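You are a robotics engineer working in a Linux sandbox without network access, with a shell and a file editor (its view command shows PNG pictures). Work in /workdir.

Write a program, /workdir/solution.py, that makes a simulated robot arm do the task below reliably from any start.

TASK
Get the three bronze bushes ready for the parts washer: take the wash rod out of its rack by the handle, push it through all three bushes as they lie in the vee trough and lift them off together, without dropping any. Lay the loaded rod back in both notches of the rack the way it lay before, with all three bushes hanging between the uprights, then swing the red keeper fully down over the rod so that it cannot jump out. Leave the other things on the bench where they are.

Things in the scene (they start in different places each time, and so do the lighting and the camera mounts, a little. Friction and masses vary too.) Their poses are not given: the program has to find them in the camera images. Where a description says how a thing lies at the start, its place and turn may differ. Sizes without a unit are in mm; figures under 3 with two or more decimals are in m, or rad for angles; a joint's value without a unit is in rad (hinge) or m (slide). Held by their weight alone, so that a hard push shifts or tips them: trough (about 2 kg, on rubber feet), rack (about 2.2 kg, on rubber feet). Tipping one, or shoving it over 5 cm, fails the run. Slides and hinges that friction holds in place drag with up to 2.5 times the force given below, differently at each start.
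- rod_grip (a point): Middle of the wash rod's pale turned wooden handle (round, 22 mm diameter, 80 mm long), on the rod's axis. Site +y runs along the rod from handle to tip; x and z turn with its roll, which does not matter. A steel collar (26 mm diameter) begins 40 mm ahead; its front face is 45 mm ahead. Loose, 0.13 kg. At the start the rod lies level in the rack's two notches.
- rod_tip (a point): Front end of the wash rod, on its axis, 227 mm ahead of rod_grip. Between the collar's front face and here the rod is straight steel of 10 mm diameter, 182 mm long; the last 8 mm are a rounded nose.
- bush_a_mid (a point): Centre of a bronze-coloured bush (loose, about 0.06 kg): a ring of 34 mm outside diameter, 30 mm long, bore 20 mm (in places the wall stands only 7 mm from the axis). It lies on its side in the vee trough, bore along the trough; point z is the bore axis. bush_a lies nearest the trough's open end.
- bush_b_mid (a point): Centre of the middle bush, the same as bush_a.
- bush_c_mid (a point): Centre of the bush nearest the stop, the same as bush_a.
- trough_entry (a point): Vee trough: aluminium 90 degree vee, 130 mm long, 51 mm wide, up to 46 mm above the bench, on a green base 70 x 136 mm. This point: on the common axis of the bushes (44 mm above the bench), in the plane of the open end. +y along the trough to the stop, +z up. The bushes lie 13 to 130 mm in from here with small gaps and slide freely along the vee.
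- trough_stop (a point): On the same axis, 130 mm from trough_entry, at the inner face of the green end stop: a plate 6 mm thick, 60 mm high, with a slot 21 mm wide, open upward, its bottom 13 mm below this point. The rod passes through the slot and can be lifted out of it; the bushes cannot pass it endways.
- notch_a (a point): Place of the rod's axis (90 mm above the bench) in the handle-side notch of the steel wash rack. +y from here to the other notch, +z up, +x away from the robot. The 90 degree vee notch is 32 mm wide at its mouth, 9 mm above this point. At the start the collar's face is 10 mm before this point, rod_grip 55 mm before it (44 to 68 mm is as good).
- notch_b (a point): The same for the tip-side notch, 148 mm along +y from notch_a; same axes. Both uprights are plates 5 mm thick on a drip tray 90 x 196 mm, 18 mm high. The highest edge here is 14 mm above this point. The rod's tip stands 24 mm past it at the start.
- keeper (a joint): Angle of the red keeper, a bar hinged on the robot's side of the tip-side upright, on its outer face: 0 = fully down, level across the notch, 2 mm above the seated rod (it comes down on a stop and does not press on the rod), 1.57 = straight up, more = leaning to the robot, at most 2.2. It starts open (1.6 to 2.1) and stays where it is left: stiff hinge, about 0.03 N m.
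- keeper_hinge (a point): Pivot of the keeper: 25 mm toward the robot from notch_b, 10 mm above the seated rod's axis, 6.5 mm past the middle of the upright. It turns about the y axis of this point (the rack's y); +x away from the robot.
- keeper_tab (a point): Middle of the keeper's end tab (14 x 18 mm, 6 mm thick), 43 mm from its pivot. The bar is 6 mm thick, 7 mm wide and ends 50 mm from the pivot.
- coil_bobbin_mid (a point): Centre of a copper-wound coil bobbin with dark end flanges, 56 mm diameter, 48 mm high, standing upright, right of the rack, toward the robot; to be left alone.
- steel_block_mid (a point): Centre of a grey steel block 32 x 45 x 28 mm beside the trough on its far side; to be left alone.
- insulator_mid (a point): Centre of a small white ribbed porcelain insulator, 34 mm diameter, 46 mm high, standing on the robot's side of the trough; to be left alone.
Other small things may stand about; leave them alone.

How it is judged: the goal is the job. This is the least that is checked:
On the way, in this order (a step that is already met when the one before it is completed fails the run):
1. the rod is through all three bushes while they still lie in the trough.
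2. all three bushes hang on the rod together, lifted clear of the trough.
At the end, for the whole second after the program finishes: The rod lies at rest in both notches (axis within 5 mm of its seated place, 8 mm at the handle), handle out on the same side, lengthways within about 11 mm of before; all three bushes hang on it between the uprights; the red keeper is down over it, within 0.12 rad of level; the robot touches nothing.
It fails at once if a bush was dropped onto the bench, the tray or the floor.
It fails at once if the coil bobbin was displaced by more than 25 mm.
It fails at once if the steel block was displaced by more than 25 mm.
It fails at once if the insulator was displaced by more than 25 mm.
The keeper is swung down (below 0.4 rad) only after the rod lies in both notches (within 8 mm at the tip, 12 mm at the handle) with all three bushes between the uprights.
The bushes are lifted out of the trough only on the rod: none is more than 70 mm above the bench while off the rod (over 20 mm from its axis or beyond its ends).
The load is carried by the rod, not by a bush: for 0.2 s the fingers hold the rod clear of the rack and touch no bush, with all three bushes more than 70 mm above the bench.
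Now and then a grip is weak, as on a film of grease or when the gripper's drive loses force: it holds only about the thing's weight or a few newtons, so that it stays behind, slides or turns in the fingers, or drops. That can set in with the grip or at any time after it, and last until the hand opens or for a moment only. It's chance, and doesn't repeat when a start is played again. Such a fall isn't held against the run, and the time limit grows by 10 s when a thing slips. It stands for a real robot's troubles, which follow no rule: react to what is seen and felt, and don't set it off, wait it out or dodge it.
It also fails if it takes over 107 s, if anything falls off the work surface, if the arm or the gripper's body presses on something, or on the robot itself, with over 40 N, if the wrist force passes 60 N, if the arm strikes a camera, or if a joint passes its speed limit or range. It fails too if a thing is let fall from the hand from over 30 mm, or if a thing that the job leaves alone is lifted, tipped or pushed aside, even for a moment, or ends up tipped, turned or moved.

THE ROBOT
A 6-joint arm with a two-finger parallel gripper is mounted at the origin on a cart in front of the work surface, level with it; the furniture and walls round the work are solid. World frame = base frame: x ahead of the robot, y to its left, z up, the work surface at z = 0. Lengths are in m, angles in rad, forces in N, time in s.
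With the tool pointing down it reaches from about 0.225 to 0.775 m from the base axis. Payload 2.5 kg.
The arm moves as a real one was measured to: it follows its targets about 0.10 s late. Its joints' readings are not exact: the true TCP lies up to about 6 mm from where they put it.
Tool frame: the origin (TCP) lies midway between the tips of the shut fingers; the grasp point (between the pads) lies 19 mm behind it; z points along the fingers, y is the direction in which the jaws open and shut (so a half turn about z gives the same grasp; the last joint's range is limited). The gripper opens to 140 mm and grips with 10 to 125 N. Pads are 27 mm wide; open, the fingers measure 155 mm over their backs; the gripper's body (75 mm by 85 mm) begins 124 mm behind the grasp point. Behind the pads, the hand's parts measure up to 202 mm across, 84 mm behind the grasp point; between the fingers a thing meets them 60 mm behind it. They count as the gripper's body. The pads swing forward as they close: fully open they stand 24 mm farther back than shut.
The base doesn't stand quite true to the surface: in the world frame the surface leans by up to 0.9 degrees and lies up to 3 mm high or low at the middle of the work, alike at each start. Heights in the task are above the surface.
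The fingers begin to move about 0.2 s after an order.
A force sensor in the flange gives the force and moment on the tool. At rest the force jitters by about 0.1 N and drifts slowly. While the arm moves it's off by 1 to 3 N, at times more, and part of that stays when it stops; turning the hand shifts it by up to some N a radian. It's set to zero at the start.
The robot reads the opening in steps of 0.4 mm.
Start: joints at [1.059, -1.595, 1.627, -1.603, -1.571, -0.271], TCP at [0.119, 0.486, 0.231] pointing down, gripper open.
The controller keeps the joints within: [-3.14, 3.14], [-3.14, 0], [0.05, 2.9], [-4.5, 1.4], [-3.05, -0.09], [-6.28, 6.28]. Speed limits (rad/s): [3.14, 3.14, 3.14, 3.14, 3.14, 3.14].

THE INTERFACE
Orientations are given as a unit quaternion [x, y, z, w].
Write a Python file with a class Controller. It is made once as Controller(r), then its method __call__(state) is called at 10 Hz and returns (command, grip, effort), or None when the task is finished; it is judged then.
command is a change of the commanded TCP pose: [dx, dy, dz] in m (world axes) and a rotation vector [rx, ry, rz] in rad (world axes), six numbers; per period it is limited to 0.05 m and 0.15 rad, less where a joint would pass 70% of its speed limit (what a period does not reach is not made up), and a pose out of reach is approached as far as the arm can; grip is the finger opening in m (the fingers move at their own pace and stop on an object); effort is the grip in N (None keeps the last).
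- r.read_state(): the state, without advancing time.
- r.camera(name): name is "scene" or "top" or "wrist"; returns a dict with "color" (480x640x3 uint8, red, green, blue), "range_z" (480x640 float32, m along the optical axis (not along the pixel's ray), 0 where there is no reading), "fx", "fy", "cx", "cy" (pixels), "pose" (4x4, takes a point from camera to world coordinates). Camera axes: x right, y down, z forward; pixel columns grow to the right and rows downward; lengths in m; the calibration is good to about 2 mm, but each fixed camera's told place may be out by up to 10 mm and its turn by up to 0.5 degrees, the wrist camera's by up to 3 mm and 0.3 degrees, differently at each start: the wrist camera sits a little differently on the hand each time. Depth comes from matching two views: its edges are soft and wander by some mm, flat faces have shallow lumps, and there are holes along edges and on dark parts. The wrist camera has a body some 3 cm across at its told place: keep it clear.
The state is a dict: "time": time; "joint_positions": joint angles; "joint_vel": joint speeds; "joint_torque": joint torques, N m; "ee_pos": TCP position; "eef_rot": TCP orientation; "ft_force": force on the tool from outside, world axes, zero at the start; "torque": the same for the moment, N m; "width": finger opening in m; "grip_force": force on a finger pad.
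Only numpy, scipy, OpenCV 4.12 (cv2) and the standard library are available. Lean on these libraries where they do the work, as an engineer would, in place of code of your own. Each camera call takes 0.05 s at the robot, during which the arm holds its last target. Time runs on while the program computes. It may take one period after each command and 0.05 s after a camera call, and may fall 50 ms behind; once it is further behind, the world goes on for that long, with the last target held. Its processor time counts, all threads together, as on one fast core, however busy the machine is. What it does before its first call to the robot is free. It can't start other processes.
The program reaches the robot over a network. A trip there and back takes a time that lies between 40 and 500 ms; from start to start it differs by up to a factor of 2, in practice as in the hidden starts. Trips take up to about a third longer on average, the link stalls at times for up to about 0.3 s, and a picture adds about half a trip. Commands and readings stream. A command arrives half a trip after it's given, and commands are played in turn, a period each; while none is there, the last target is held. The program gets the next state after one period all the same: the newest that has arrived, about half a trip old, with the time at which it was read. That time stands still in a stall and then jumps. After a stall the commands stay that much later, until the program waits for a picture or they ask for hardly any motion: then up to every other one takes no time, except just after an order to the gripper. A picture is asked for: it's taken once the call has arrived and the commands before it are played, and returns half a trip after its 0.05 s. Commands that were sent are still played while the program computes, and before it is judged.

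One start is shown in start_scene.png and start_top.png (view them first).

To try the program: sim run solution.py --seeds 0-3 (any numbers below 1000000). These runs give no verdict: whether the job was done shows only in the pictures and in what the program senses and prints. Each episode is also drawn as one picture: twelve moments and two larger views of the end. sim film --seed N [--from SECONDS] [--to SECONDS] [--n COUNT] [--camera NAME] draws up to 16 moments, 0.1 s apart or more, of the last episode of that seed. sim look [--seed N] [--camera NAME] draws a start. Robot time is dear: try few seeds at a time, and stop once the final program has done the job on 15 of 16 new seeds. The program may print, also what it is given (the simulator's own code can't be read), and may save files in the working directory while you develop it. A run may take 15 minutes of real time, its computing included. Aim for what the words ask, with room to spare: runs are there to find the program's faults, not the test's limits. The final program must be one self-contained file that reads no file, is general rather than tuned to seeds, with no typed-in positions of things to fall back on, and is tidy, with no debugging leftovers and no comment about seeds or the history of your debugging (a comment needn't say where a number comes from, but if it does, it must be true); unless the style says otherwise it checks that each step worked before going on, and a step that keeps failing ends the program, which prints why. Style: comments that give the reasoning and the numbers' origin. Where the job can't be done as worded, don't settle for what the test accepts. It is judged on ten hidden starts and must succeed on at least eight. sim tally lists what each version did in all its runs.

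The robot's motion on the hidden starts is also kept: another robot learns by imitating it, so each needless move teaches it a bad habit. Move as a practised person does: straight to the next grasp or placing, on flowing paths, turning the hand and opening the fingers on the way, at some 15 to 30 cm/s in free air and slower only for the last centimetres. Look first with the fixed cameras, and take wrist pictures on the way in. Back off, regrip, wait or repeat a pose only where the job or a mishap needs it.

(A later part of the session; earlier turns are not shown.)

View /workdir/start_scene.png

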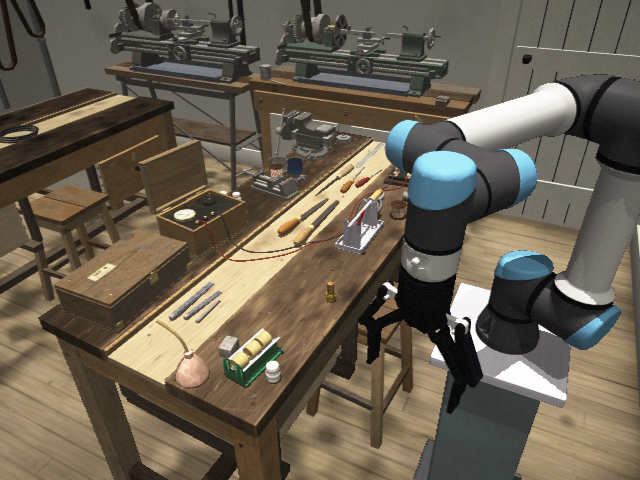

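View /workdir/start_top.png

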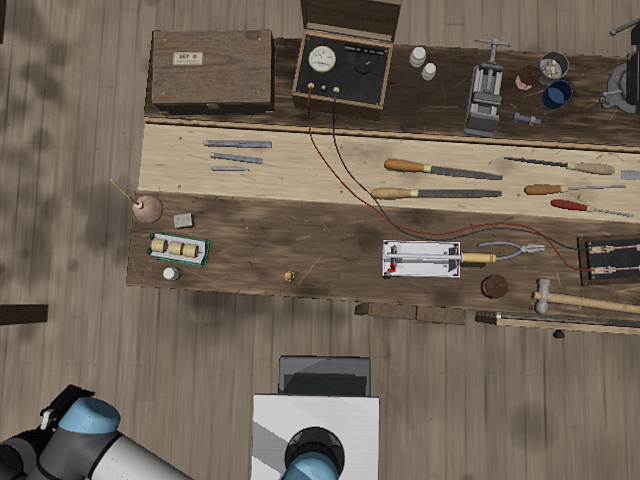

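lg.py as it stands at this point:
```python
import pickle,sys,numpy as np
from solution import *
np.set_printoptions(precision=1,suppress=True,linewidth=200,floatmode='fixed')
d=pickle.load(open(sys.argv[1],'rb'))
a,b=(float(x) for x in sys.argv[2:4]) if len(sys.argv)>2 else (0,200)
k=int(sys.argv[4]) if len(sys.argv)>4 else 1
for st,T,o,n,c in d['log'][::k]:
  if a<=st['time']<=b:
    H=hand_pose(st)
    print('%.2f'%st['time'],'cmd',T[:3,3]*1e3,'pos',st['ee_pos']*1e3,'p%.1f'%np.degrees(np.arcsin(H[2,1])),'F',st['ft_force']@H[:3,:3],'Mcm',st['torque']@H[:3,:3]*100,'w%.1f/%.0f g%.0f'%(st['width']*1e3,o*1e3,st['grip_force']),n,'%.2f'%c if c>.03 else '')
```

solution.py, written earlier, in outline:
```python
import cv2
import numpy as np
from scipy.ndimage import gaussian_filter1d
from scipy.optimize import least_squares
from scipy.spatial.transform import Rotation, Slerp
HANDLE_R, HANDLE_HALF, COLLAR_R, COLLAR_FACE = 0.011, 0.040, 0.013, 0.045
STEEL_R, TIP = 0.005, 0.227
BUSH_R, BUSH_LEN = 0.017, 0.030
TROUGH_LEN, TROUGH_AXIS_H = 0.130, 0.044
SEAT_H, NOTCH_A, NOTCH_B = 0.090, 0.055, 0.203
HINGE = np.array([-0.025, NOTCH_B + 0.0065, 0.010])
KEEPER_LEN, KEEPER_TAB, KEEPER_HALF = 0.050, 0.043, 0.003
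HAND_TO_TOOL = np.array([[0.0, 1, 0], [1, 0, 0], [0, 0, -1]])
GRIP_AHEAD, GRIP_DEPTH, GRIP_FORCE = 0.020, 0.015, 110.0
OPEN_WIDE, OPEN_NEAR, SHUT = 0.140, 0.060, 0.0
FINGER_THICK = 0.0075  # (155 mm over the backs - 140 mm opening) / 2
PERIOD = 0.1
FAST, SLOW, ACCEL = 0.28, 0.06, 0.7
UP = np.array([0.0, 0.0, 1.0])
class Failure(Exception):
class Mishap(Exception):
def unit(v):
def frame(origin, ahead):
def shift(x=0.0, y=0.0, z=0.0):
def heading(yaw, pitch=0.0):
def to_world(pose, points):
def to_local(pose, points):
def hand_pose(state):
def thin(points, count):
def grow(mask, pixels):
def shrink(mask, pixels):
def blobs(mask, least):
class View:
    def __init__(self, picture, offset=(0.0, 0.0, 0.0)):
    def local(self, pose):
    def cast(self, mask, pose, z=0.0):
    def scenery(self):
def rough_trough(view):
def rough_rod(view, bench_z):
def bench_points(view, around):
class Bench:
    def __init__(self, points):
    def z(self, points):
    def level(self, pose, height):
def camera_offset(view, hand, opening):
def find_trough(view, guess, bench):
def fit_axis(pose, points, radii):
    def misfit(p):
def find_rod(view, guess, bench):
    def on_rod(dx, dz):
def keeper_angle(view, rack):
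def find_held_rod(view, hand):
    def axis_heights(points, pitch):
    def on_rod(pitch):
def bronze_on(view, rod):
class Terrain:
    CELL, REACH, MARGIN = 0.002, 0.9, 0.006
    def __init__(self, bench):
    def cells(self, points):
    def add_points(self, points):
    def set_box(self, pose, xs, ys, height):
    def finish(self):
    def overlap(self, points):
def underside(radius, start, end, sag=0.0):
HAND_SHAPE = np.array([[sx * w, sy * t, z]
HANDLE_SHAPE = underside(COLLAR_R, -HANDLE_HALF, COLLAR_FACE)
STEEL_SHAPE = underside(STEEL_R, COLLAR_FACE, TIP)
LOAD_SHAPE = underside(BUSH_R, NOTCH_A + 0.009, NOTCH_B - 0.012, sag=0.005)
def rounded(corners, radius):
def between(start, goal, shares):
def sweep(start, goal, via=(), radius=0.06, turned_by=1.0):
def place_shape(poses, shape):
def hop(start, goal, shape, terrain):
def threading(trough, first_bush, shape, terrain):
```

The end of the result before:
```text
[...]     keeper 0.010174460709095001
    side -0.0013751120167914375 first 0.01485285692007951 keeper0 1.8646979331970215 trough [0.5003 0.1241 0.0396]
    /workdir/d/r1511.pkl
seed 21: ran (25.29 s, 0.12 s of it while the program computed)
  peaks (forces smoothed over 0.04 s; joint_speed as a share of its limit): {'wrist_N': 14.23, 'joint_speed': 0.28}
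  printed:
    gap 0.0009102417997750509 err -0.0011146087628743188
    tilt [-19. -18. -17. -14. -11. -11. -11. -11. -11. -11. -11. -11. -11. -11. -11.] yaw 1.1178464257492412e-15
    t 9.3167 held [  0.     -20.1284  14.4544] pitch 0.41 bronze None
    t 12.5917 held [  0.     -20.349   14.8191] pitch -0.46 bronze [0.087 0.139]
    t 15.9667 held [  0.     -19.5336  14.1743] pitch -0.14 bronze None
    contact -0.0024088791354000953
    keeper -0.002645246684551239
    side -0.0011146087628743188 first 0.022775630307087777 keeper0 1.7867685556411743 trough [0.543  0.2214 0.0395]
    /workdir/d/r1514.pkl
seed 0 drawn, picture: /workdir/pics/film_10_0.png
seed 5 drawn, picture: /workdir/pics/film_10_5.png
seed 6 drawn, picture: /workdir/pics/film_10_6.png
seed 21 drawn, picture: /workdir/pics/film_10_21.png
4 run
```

```bash
cd /workdir; python3 - <<'E'
import pickle,cv2,numpy as np
rows=[]
for n in (1509,1512,1511,1514):
  d=pickle.load(open(f'd/r{n}.pkl','rb'));rows.append(np.hstack([p[1]['color'][:420,120:440,::-1] for p in d['pics'][1:2]+d['pics'][3:8]]))
cv2.imwrite('a.png',np.vstack(rows))
E
python3 lg.py d/r1511.pkl 8.8 12.9
```

View /workdir/a.png

View /workdir/pics/film_10_6.png

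```text
8.80 cmd [531.6 -75.6  73.4] pos [531.6 -75.6  91.9] p-13.1 F [-2.0  0.7 -2.5] Mcm [49.0  9.3 -3.0] w15.9/0 g109 thread/check_hold/look 
8.90 cmd [531.7 -72.4  73.4] pos [531.5 -75.6  83.9] p-13.1 F [-2.2  0.4 -2.1] Mcm [48.5  6.4 -3.3] w15.9/0 g109 thread/follow 0.06
9.38 cmd [531.9 -66.6  73.4] pos [531.5 -75.6  73.3] p-13.1 F [-1.9  0.2 -2.0] Mcm [47.0  8.7 -5.0] w15.9/0 g109 thread/follow 
9.47 cmd [532.1 -60.8  73.4] pos [531.6 -75.6  73.3] p-13.1 F [-2.1  0.3 -2.2] Mcm [47.1  7.3 -4.4] w15.9/0 g109 thread/follow 
9.58 cmd [532.2 -54.9  73.4] pos [531.5 -75.0  73.3] p-13.1 F [-1.8 -0.0 -2.3] Mcm [43.0  8.5 -4.3] w15.9/0 g109 thread/follow 
9.68 cmd [532.2 -49.1  73.2] pos [531.6 -72.1  73.3] p-13.1 F [-2.4  0.0 -2.2] Mcm [41.1 11.6 -3.9] w15.9/0 g109 thread/follow 
9.78 cmd [530.8 -43.9  71.1] pos [531.8 -66.4  73.3] p-13.1 F [-2.0  0.2 -2.1] Mcm [48.1 10.0 -5.9] w15.9/0 g109 thread/follow 
9.88 cmd [530.0 -38.4  69.8] pos [532.0 -60.9  73.3] p-13.1 F [-2.2  0.2 -2.5] Mcm [41.2 15.1 -1.6] w15.9/0 g109 thread/follow 
9.97 cmd [529.0 -33.0  68.3] pos [532.1 -55.7  73.2] p-13.1 F [-2.4  0.6 -2.7] Mcm [46.6 15.7 -1.3] w15.9/0 g109 thread/follow 
10.08 cmd [527.6 -27.7  66.2] pos [531.9 -49.5  72.8] p-13.0 F [-2.3  0.4 -1.0] Mcm [46.7 10.1 -1.2] w15.9/0 g109 thread/follow 
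10.18 cmd [527.7 -21.9  66.1] pos [530.9 -44.5  71.3] p-12.6 F [-1.8 -0.1 -2.3] Mcm [41.0 13.1 -4.3] w15.9/0 g109 thread/follow 
10.28 cmd [525.7 -17.3  63.4] pos [530.0 -39.1  69.8] p-12.2 F [-1.8  0.0 -2.2] Mcm [39.4 11.2 -2.6] w15.9/0 g109 thread/follow 
10.38 cmd [523.2 -13.2  60.1] pos [528.9 -33.3  68.2] p-11.7 F [-2.6  0.0 -2.7] Mcm [37.8 11.4 -1.3] w15.9/0 g109 thread/follow 
10.47 cmd [522.5  -7.8  58.9] pos [527.8 -28.4  66.6] p-11.3 F [-1.9  0.3 -2.2] Mcm [33.0 12.8 -1.4] w15.9/0 g109 thread/follow 
10.58 cmd [522.6  -2.0  58.9] pos [527.3 -22.4  65.7] p-11.0 F [-2.1 -0.0 -1.7] Mcm [36.1 17.8  4.1] w15.9/0 g109 thread/follow 
10.68 cmd [521.5   3.4  57.3] pos [525.8 -18.0  63.5] p-10.4 F [-2.0 -0.3 -2.5] Mcm [31.3 18.2  3.0] w15.9/0 g109 thread/follow 
10.78 cmd [520.1   8.7  55.3] pos [523.4 -13.3  60.4] p-9.6 F [-2.3 -0.8 -2.8] Mcm [16.7 24.8  3.8] w15.9/0 g109 thread/follow 
10.88 cmd [520.3  14.5  55.2] pos [522.5  -8.6  59.1] p-9.2 F [-2.3 -0.8 -2.5] Mcm [19.8 23.7  5.2] w15.9/0 g109 thread/follow 
10.98 cmd [520.4  20.4  55.2] pos [522.3  -2.4  58.5] p-9.1 F [-2.5  0.2 -2.3] Mcm [23.8 18.4  1.9] w15.9/0 g109 thread/follow 
11.07 cmd [518.3  24.8  52.4] pos [521.4   2.6  57.2] p-8.7 F [-2.4  0.0 -2.0] Mcm [17.4 23.0  5.7] w15.9/0 g109 thread/follow 
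11.18 cmd [514.7  27.4  47.7] pos [520.2   8.0  55.6] p-8.3 F [-1.9 -1.0 -2.5] Mcm [ 8.7 25.0  2.9] w15.9/0 g109 thread/follow 
11.27 cmd [509.9  29.7  41.6] pos [520.1  13.2  55.1] p-8.1 F [-2.3 -0.7 -2.6] Mcm [11.1 21.2  3.0] w15.9/0 g109 thread/follow 
11.38 cmd [505.0  32.3  35.4] pos [519.9  19.8  54.6] p-8.0 F [-2.1  0.7 -2.2] Mcm [19.8 18.1  3.8] w15.9/0 g109 thread/follow 
11.48 cmd [500.1  36.0  29.2] pos [518.0  24.3  52.0] p-7.3 F [-1.8  0.2 -1.4] Mcm [17.2 15.9  3.2] w15.9/0 g109 thread/follow 
11.57 cmd [498.0  43.2  26.2] pos [514.9  27.0  48.0] p-6.1 F [-1.2 -0.3 -1.8] Mcm [14.0 10.7  0.8] w15.9/0 g109 thread/follow 
11.68 cmd [498.2  52.0  26.2] pos [509.9  29.6  41.7] p-4.4 F [-0.7  0.2 -1.7] Mcm [ 3.1 13.2  1.8] w15.9/0 g109 thread/follow 
11.78 cmd [498.5  60.7  26.2] pos [505.1  32.3  35.5] p-2.7 F [-1.0 -0.3 -1.1] Mcm [-6.9 11.8  2.2] w15.9/0 g109 thread/follow 
11.88 cmd [498.7  69.5  26.2] pos [500.6  36.2  29.8] p-1.2 F [-1.5 -1.1 -0.8] Mcm [-15.1   8.3  -2.5] w15.9/0 g109 thread/follow 
11.97 cmd [499.0  78.3  26.2] pos [498.5  42.3  26.9] p-0.4 F [-1.8 -1.5 -1.5] Mcm [-18.8   8.0  -3.3] w15.9/0 g109 thread/follow 
12.07 cmd [499.2  86.6  26.1] pos [498.1  49.9  26.2] p-0.2 F [-1.9 -0.8 -1.2] Mcm [-11.2   3.0  -5.4] w15.9/0 g109 thread/follow 
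12.18 cmd [499.3  90.0  26.1] pos [498.4  59.4  26.1] p-0.1 F [-0.9 -0.2 -1.1] Mcm [-7.7  4.1 -4.9] w15.9/0 g109 thread/follow 
12.28 cmd [499.3  90.0  26.1] pos [498.6  69.0  26.1] p-0.1 F [-1.3 -0.7 -1.5] Mcm [-8.3  5.9 -2.8] w15.9/0 g109 thread/check_hold/look 
12.38 cmd [499.3  90.0  29.5] pos [498.9  77.7  26.0] p-0.1 F [-1.1 -0.5 -1.0] Mcm [-8.9  4.4 -3.6] w15.9/0 g109 lay_down/carry/follow 0.08
12.84 cmd [499.3  90.0  38.0] pos [499.2  90.0  26.0] p-0.1 F [-1.2 -0.3 -1.7] Mcm [-8.6  4.3 -5.1] w15.9/0 g109 lay_down/carry/follow
```

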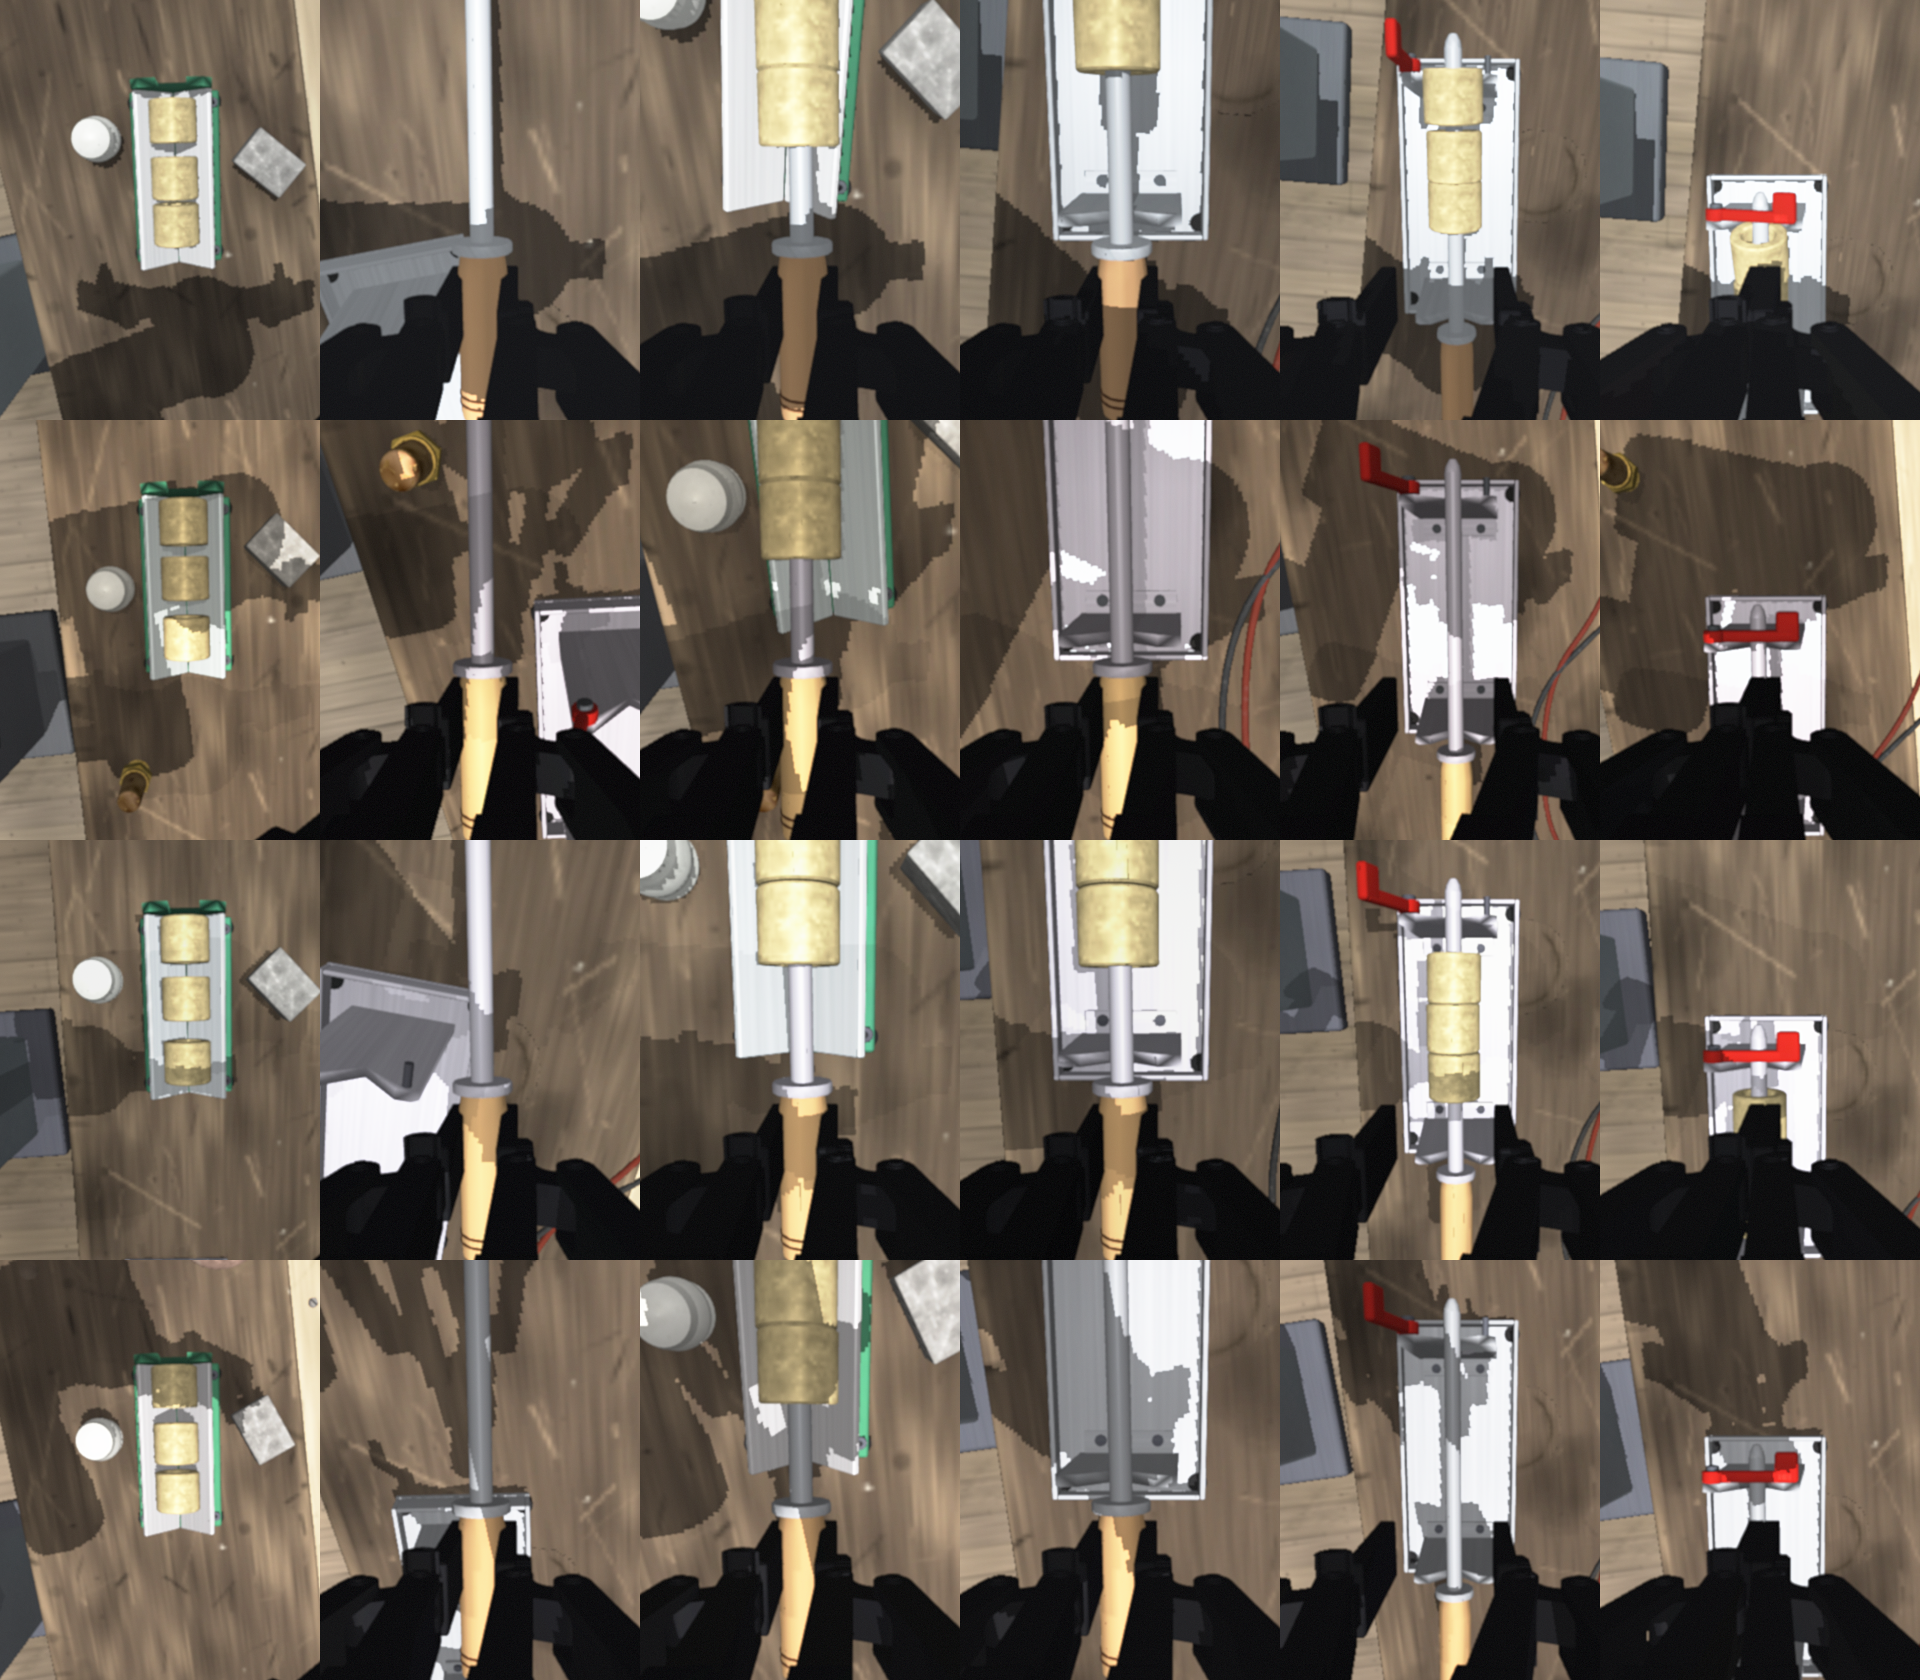

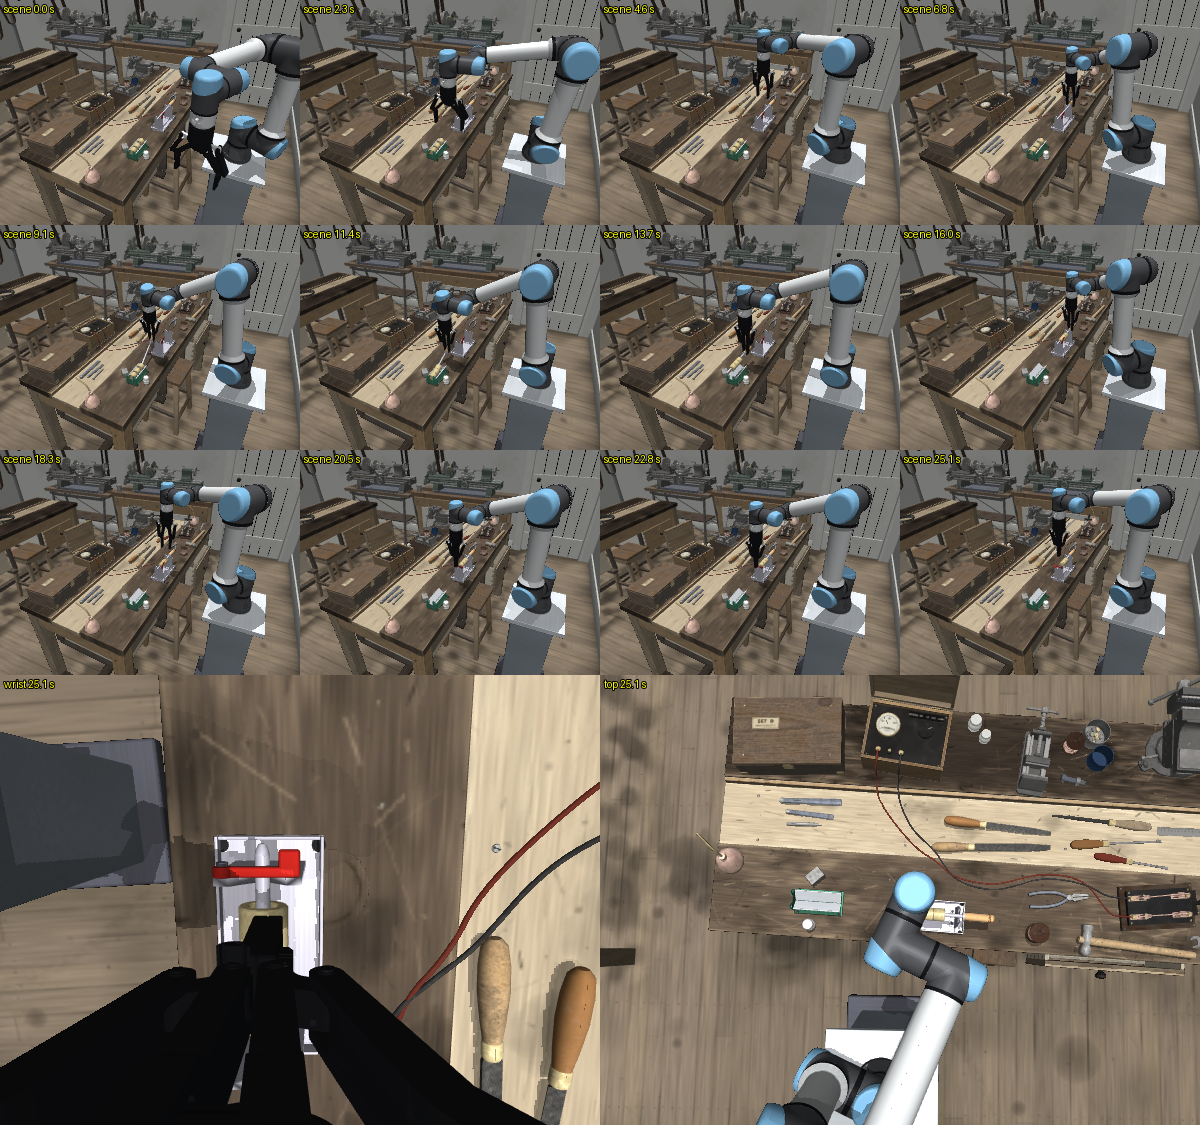

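```bash
cd /workdir; cat > reg.py <<'E'
import pickle,sys,numpy as np
from solution import *
np.set_printoptions(precision=3,suppress=True,linewidth=200)
for n in sys.argv[1:]:
  d=pickle.load(open(f'd/r{n}.pkl','rb'));L=d['log']
  t=np.array([l[0]['time'] for l in L]);H=np.array([hand_pose(l[0]) for l in L])
  c=H[:,:3,3]+.15*H[:,:3,2]
  rows=[]
  for i in range(1,len(L)-1):
    d0,d1=t[i]-t[i-1],t[i+1]-t[i]
    if not(.05<d0<.16 and .05<d1<.16):continue
    a=((c[i+1]-c[i])/d1-(c[i]-c[i-1])/d0)/((d0+d1)/2)@H[i,:3,:3]
    st=L[i][0];rows.append((t[i],(st['torque']@H[i,:3,:3])[0],a[1],a[2],H[i,2,1],st['grip_force']>50,L[i][3]))
  A=np.array([[1,r[2],r[3],r[4],r[5],r[5] and 'lay' in r[6]] for r in rows],float);y=np.array([r[1] for r in rows])
  k=np.array([('carry' in r[6] or 'survey' in r[6] or 'grasp/f' in r[6]) for r in rows])
  co=least_squares(lambda p:A[k]@p-y[k],np.zeros(6),loss='soft_l1',f_scale=.02).x;print(n,co)
  print(' '.join('%.1f:%d%s'%(r[0],100*(r[1]-a[:4]@co[:4]),'*' if abs(r[2])>.4 else '') for r,a in zip(rows,A) if 'keeper' not in r[6]))
E
python3 reg.py 1433 1511 1514
```

```text
1433 [  0.016  -0.331   0.022 -25.547  -0.132  -0.191]
0.5:-1 0.6:-2 0.7:-2 0.8:0 0.9:-2 1.0:-1 1.1:-1 1.2:-1 1.3:-1 1.4:-2 1.5:0 1.6:-2 1.7:0 1.8:0 1.9:-1 2.0:0 2.1:0 2.2:0 2.3:1 2.4:2 2.5:2 3.2:0 3.3:-1 3.4:-3* 3.5:-2* 3.6:0* 3.7:-2* 3.8:-1 3.9:1 4.0:2 4.1:2 4.2:0 4.3:2 4.4:2 4.5:1 4.6:2 4.7:2 4.8:0 4.9:2 5.0:1 5.1:2 5.2:0 5.3:1 5.4:2 5.5:3* 6.2:0 6.3:0 6.4:-1 6.5:-2* 6.6:-2 6.7:-2 6.8:0* 6.9:0* 7.0:1 7.1:-4 7.2:-3 7.3:-4 7.4:-4 7.5:-4 7.6:-5 7.7:8 7.8:13 7.9:13 8.0:15 8.1:0 8.2:-15 8.3:-16 8.4:-12 8.5:-19* 8.6:-11* 8.7:-11 8.8:-13 8.9:-14 9.0:-13 9.1:-14 9.2:-14 9.3:-13 9.4:-13 9.5:-13 9.6:-13 9.7:-14 9.8:-13 9.9:-14 10.0:-11* 10.1:-7* 10.2:-17* 10.3:-16 11.0:-12 11.1:-14 11.2:-12 11.3:-13 11.4:-13 11.5:-18 11.6:-16 11.7:-18 11.8:-17 11.9:-16 12.0:-14 12.1:-13 12.2:-15 12.3:-15 12.4:-14 12.5:-14 12.6:-15 12.7:-13 12.8:-14 12.9:-14 13.0:-14 13.1:-14 13.2:-15 13.3:-13 13.4:-14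 14.1:-15 14.2:-16 14.3:-28 14.4:-36 14.5:-40 14.6:-24* 14.7:-12* 14.8:-32* 14.9:-32 15.0:-32 15.1:-32 15.2:-32 15.3:-31 15.4:-32 15.5:-31 15.6:-33 15.7:-33 15.8:-32 15.9:-33 16.0:-32 16.1:-32 16.2:-32 16.3:-32 16.4:-33 16.5:-33 16.6:-30 16.7:-30 16.8:-40* 16.9:-40* 17.0:-32 17.1:-34 17.8:1 17.9:0 18.0:0
1511 [ 0.023 -0.285  0.01  -2.302 -0.069 -0.238]
0.5:-2 0.6:-4 0.7:-5 0.8:-4 0.9:-4 1.0:-4 1.1:-1 1.2:0 1.3:0 1.4:-2 1.5:-1 1.6:1 1.7:0 1.8:0 1.9:0 2.0:0 2.1:0 2.2:0 2.3:0 2.4:0 2.5:1 2.6:3 2.7:6* 3.4:-1 3.5:-2 3.6:-5* 3.6:-4* 3.7:-1* 3.9:0 4.0:2 4.0:1 4.2:2 4.3:5 4.3:7 4.5:1 4.5:4 4.6:3 4.8:5* 5.5:0 5.6:0 5.7:0 5.8:-3 5.9:1 6.0:5 6.1:2* 6.2:0 6.3:1 6.4:-1 6.5:0 6.6:0 6.7:0 6.8:1 6.9:22 7.0:15 7.1:15 7.2:15 7.3:-2 7.4:-11 7.5:-9 7.6:-6 7.7:-6 7.8:-10* 7.9:-8* 8.0:-10* 8.1:-7 8.2:-9 8.3:-6 8.4:-6* 8.5:-5* 8.6:-6* 8.7:-7 8.8:-6 9.5:-5 9.6:-4 9.7:-7 9.8:-5 9.9:-13 10.0:-8 10.1:-9 10.2:-11 10.3:-11 10.4:-11 10.5:-12 10.6:-13 10.7:-14 10.8:-20 10.9:-16 11.0:-16 11.1:-20 11.2:-24 11.3:-23 11.4:-20 11.5:-21 11.6:-16 11.7:-16 11.8:-15 11.9:-9* 12.0:-12 12.1:-11 12.2:-10 12.3:-11 13.0:-10 13.0:-11 13.1:-24 13.3:-35 13.3:-35 13.4:-29 13.6:-33 13.7:-30* 13.8:-22* 13.9:-26* 13.9:-28 14.1:-31 14.2:-30 14.3:-30 14.3:-31 14.4:-31 14.6:-31 14.7:-29 14.8:-28 14.9:-32* 14.9:-31* 15.1:-39* 15.2:-38 15.3:-33 15.4:-30 15.4:-35 16.1:1 16.2:2 16.3:1
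1514 [ 0.001 -0.242 -0.029 -2.173 -0.032 -0.072]
0.5:0 0.6:0 0.7:-2 0.8:0 0.9:-1 0.9:-2 1.1:-2 1.2:0 1.3:-1 1.4:-1 1.5:0 1.6:0 1.7:0 1.7:0 1.9:0 1.9:-1 2.1:0 2.2:0 2.2:0 2.4:0 2.5:0 2.5:2 3.2:-1 3.3:-1 3.4:0* 3.5:0* 3.6:-2* 3.7:0* 3.8:-1 3.9:0 4.0:0 4.1:0 4.2:1 4.3:0 4.4:1 4.5:1 4.6:0 4.7:2 4.8:1 4.9:1* 5.7:0 5.8:-3 5.9:-2 6.0:-1 6.1:2 6.2:0 6.3:0* 6.4:3* 6.5:2 6.6:4 6.7:0 6.8:1 6.9:1 7.0:0 7.1:0 7.2:22 7.3:13 7.4:13 7.5:-3 7.6:-7 7.7:-6 7.8:-6 7.9:-8* 8.0:-8* 8.1:-6* 8.2:-7* 8.3:-4 8.4:-3 8.5:-1 8.6:-2 8.7:0 8.8:0* 8.9:0* 9.0:6* 9.1:-3 9.2:0 9.9:0 10.0:0 10.1:1 10.2:0 10.3:-3 10.4:-5 10.5:-2 10.6:-5 10.7:-9 10.8:-10 10.9:-10 11.0:-12 11.1:-16 11.2:-15 11.3:-12 11.4:-16 11.5:-20 11.6:-27 11.7:-25 11.8:-23 11.9:-28 12.0:-28 12.1:-33 12.2:-33 12.3:-35 12.4:-39 12.5:-39 13.2:-32 13.3:-19 13.4:-10 13.5:-10 13.6:-13 13.7:-13 13.8:-12* 13.9:-16* 14.0:-19* 14.1:-17* 14.2:-25 14.3:-8 14.4:-6 14.5:-5 14.6:-6 14.7:-4 14.8:-11 14.9:-7 14.9:-6 15.1:-5 15.2:-7 15.3:-10* 15.4:-9* 15.5:-13* 15.6:-6 15.7:-9 15.8:-7 15.9:54 16.5:119 16.6:117 16.7:117
```

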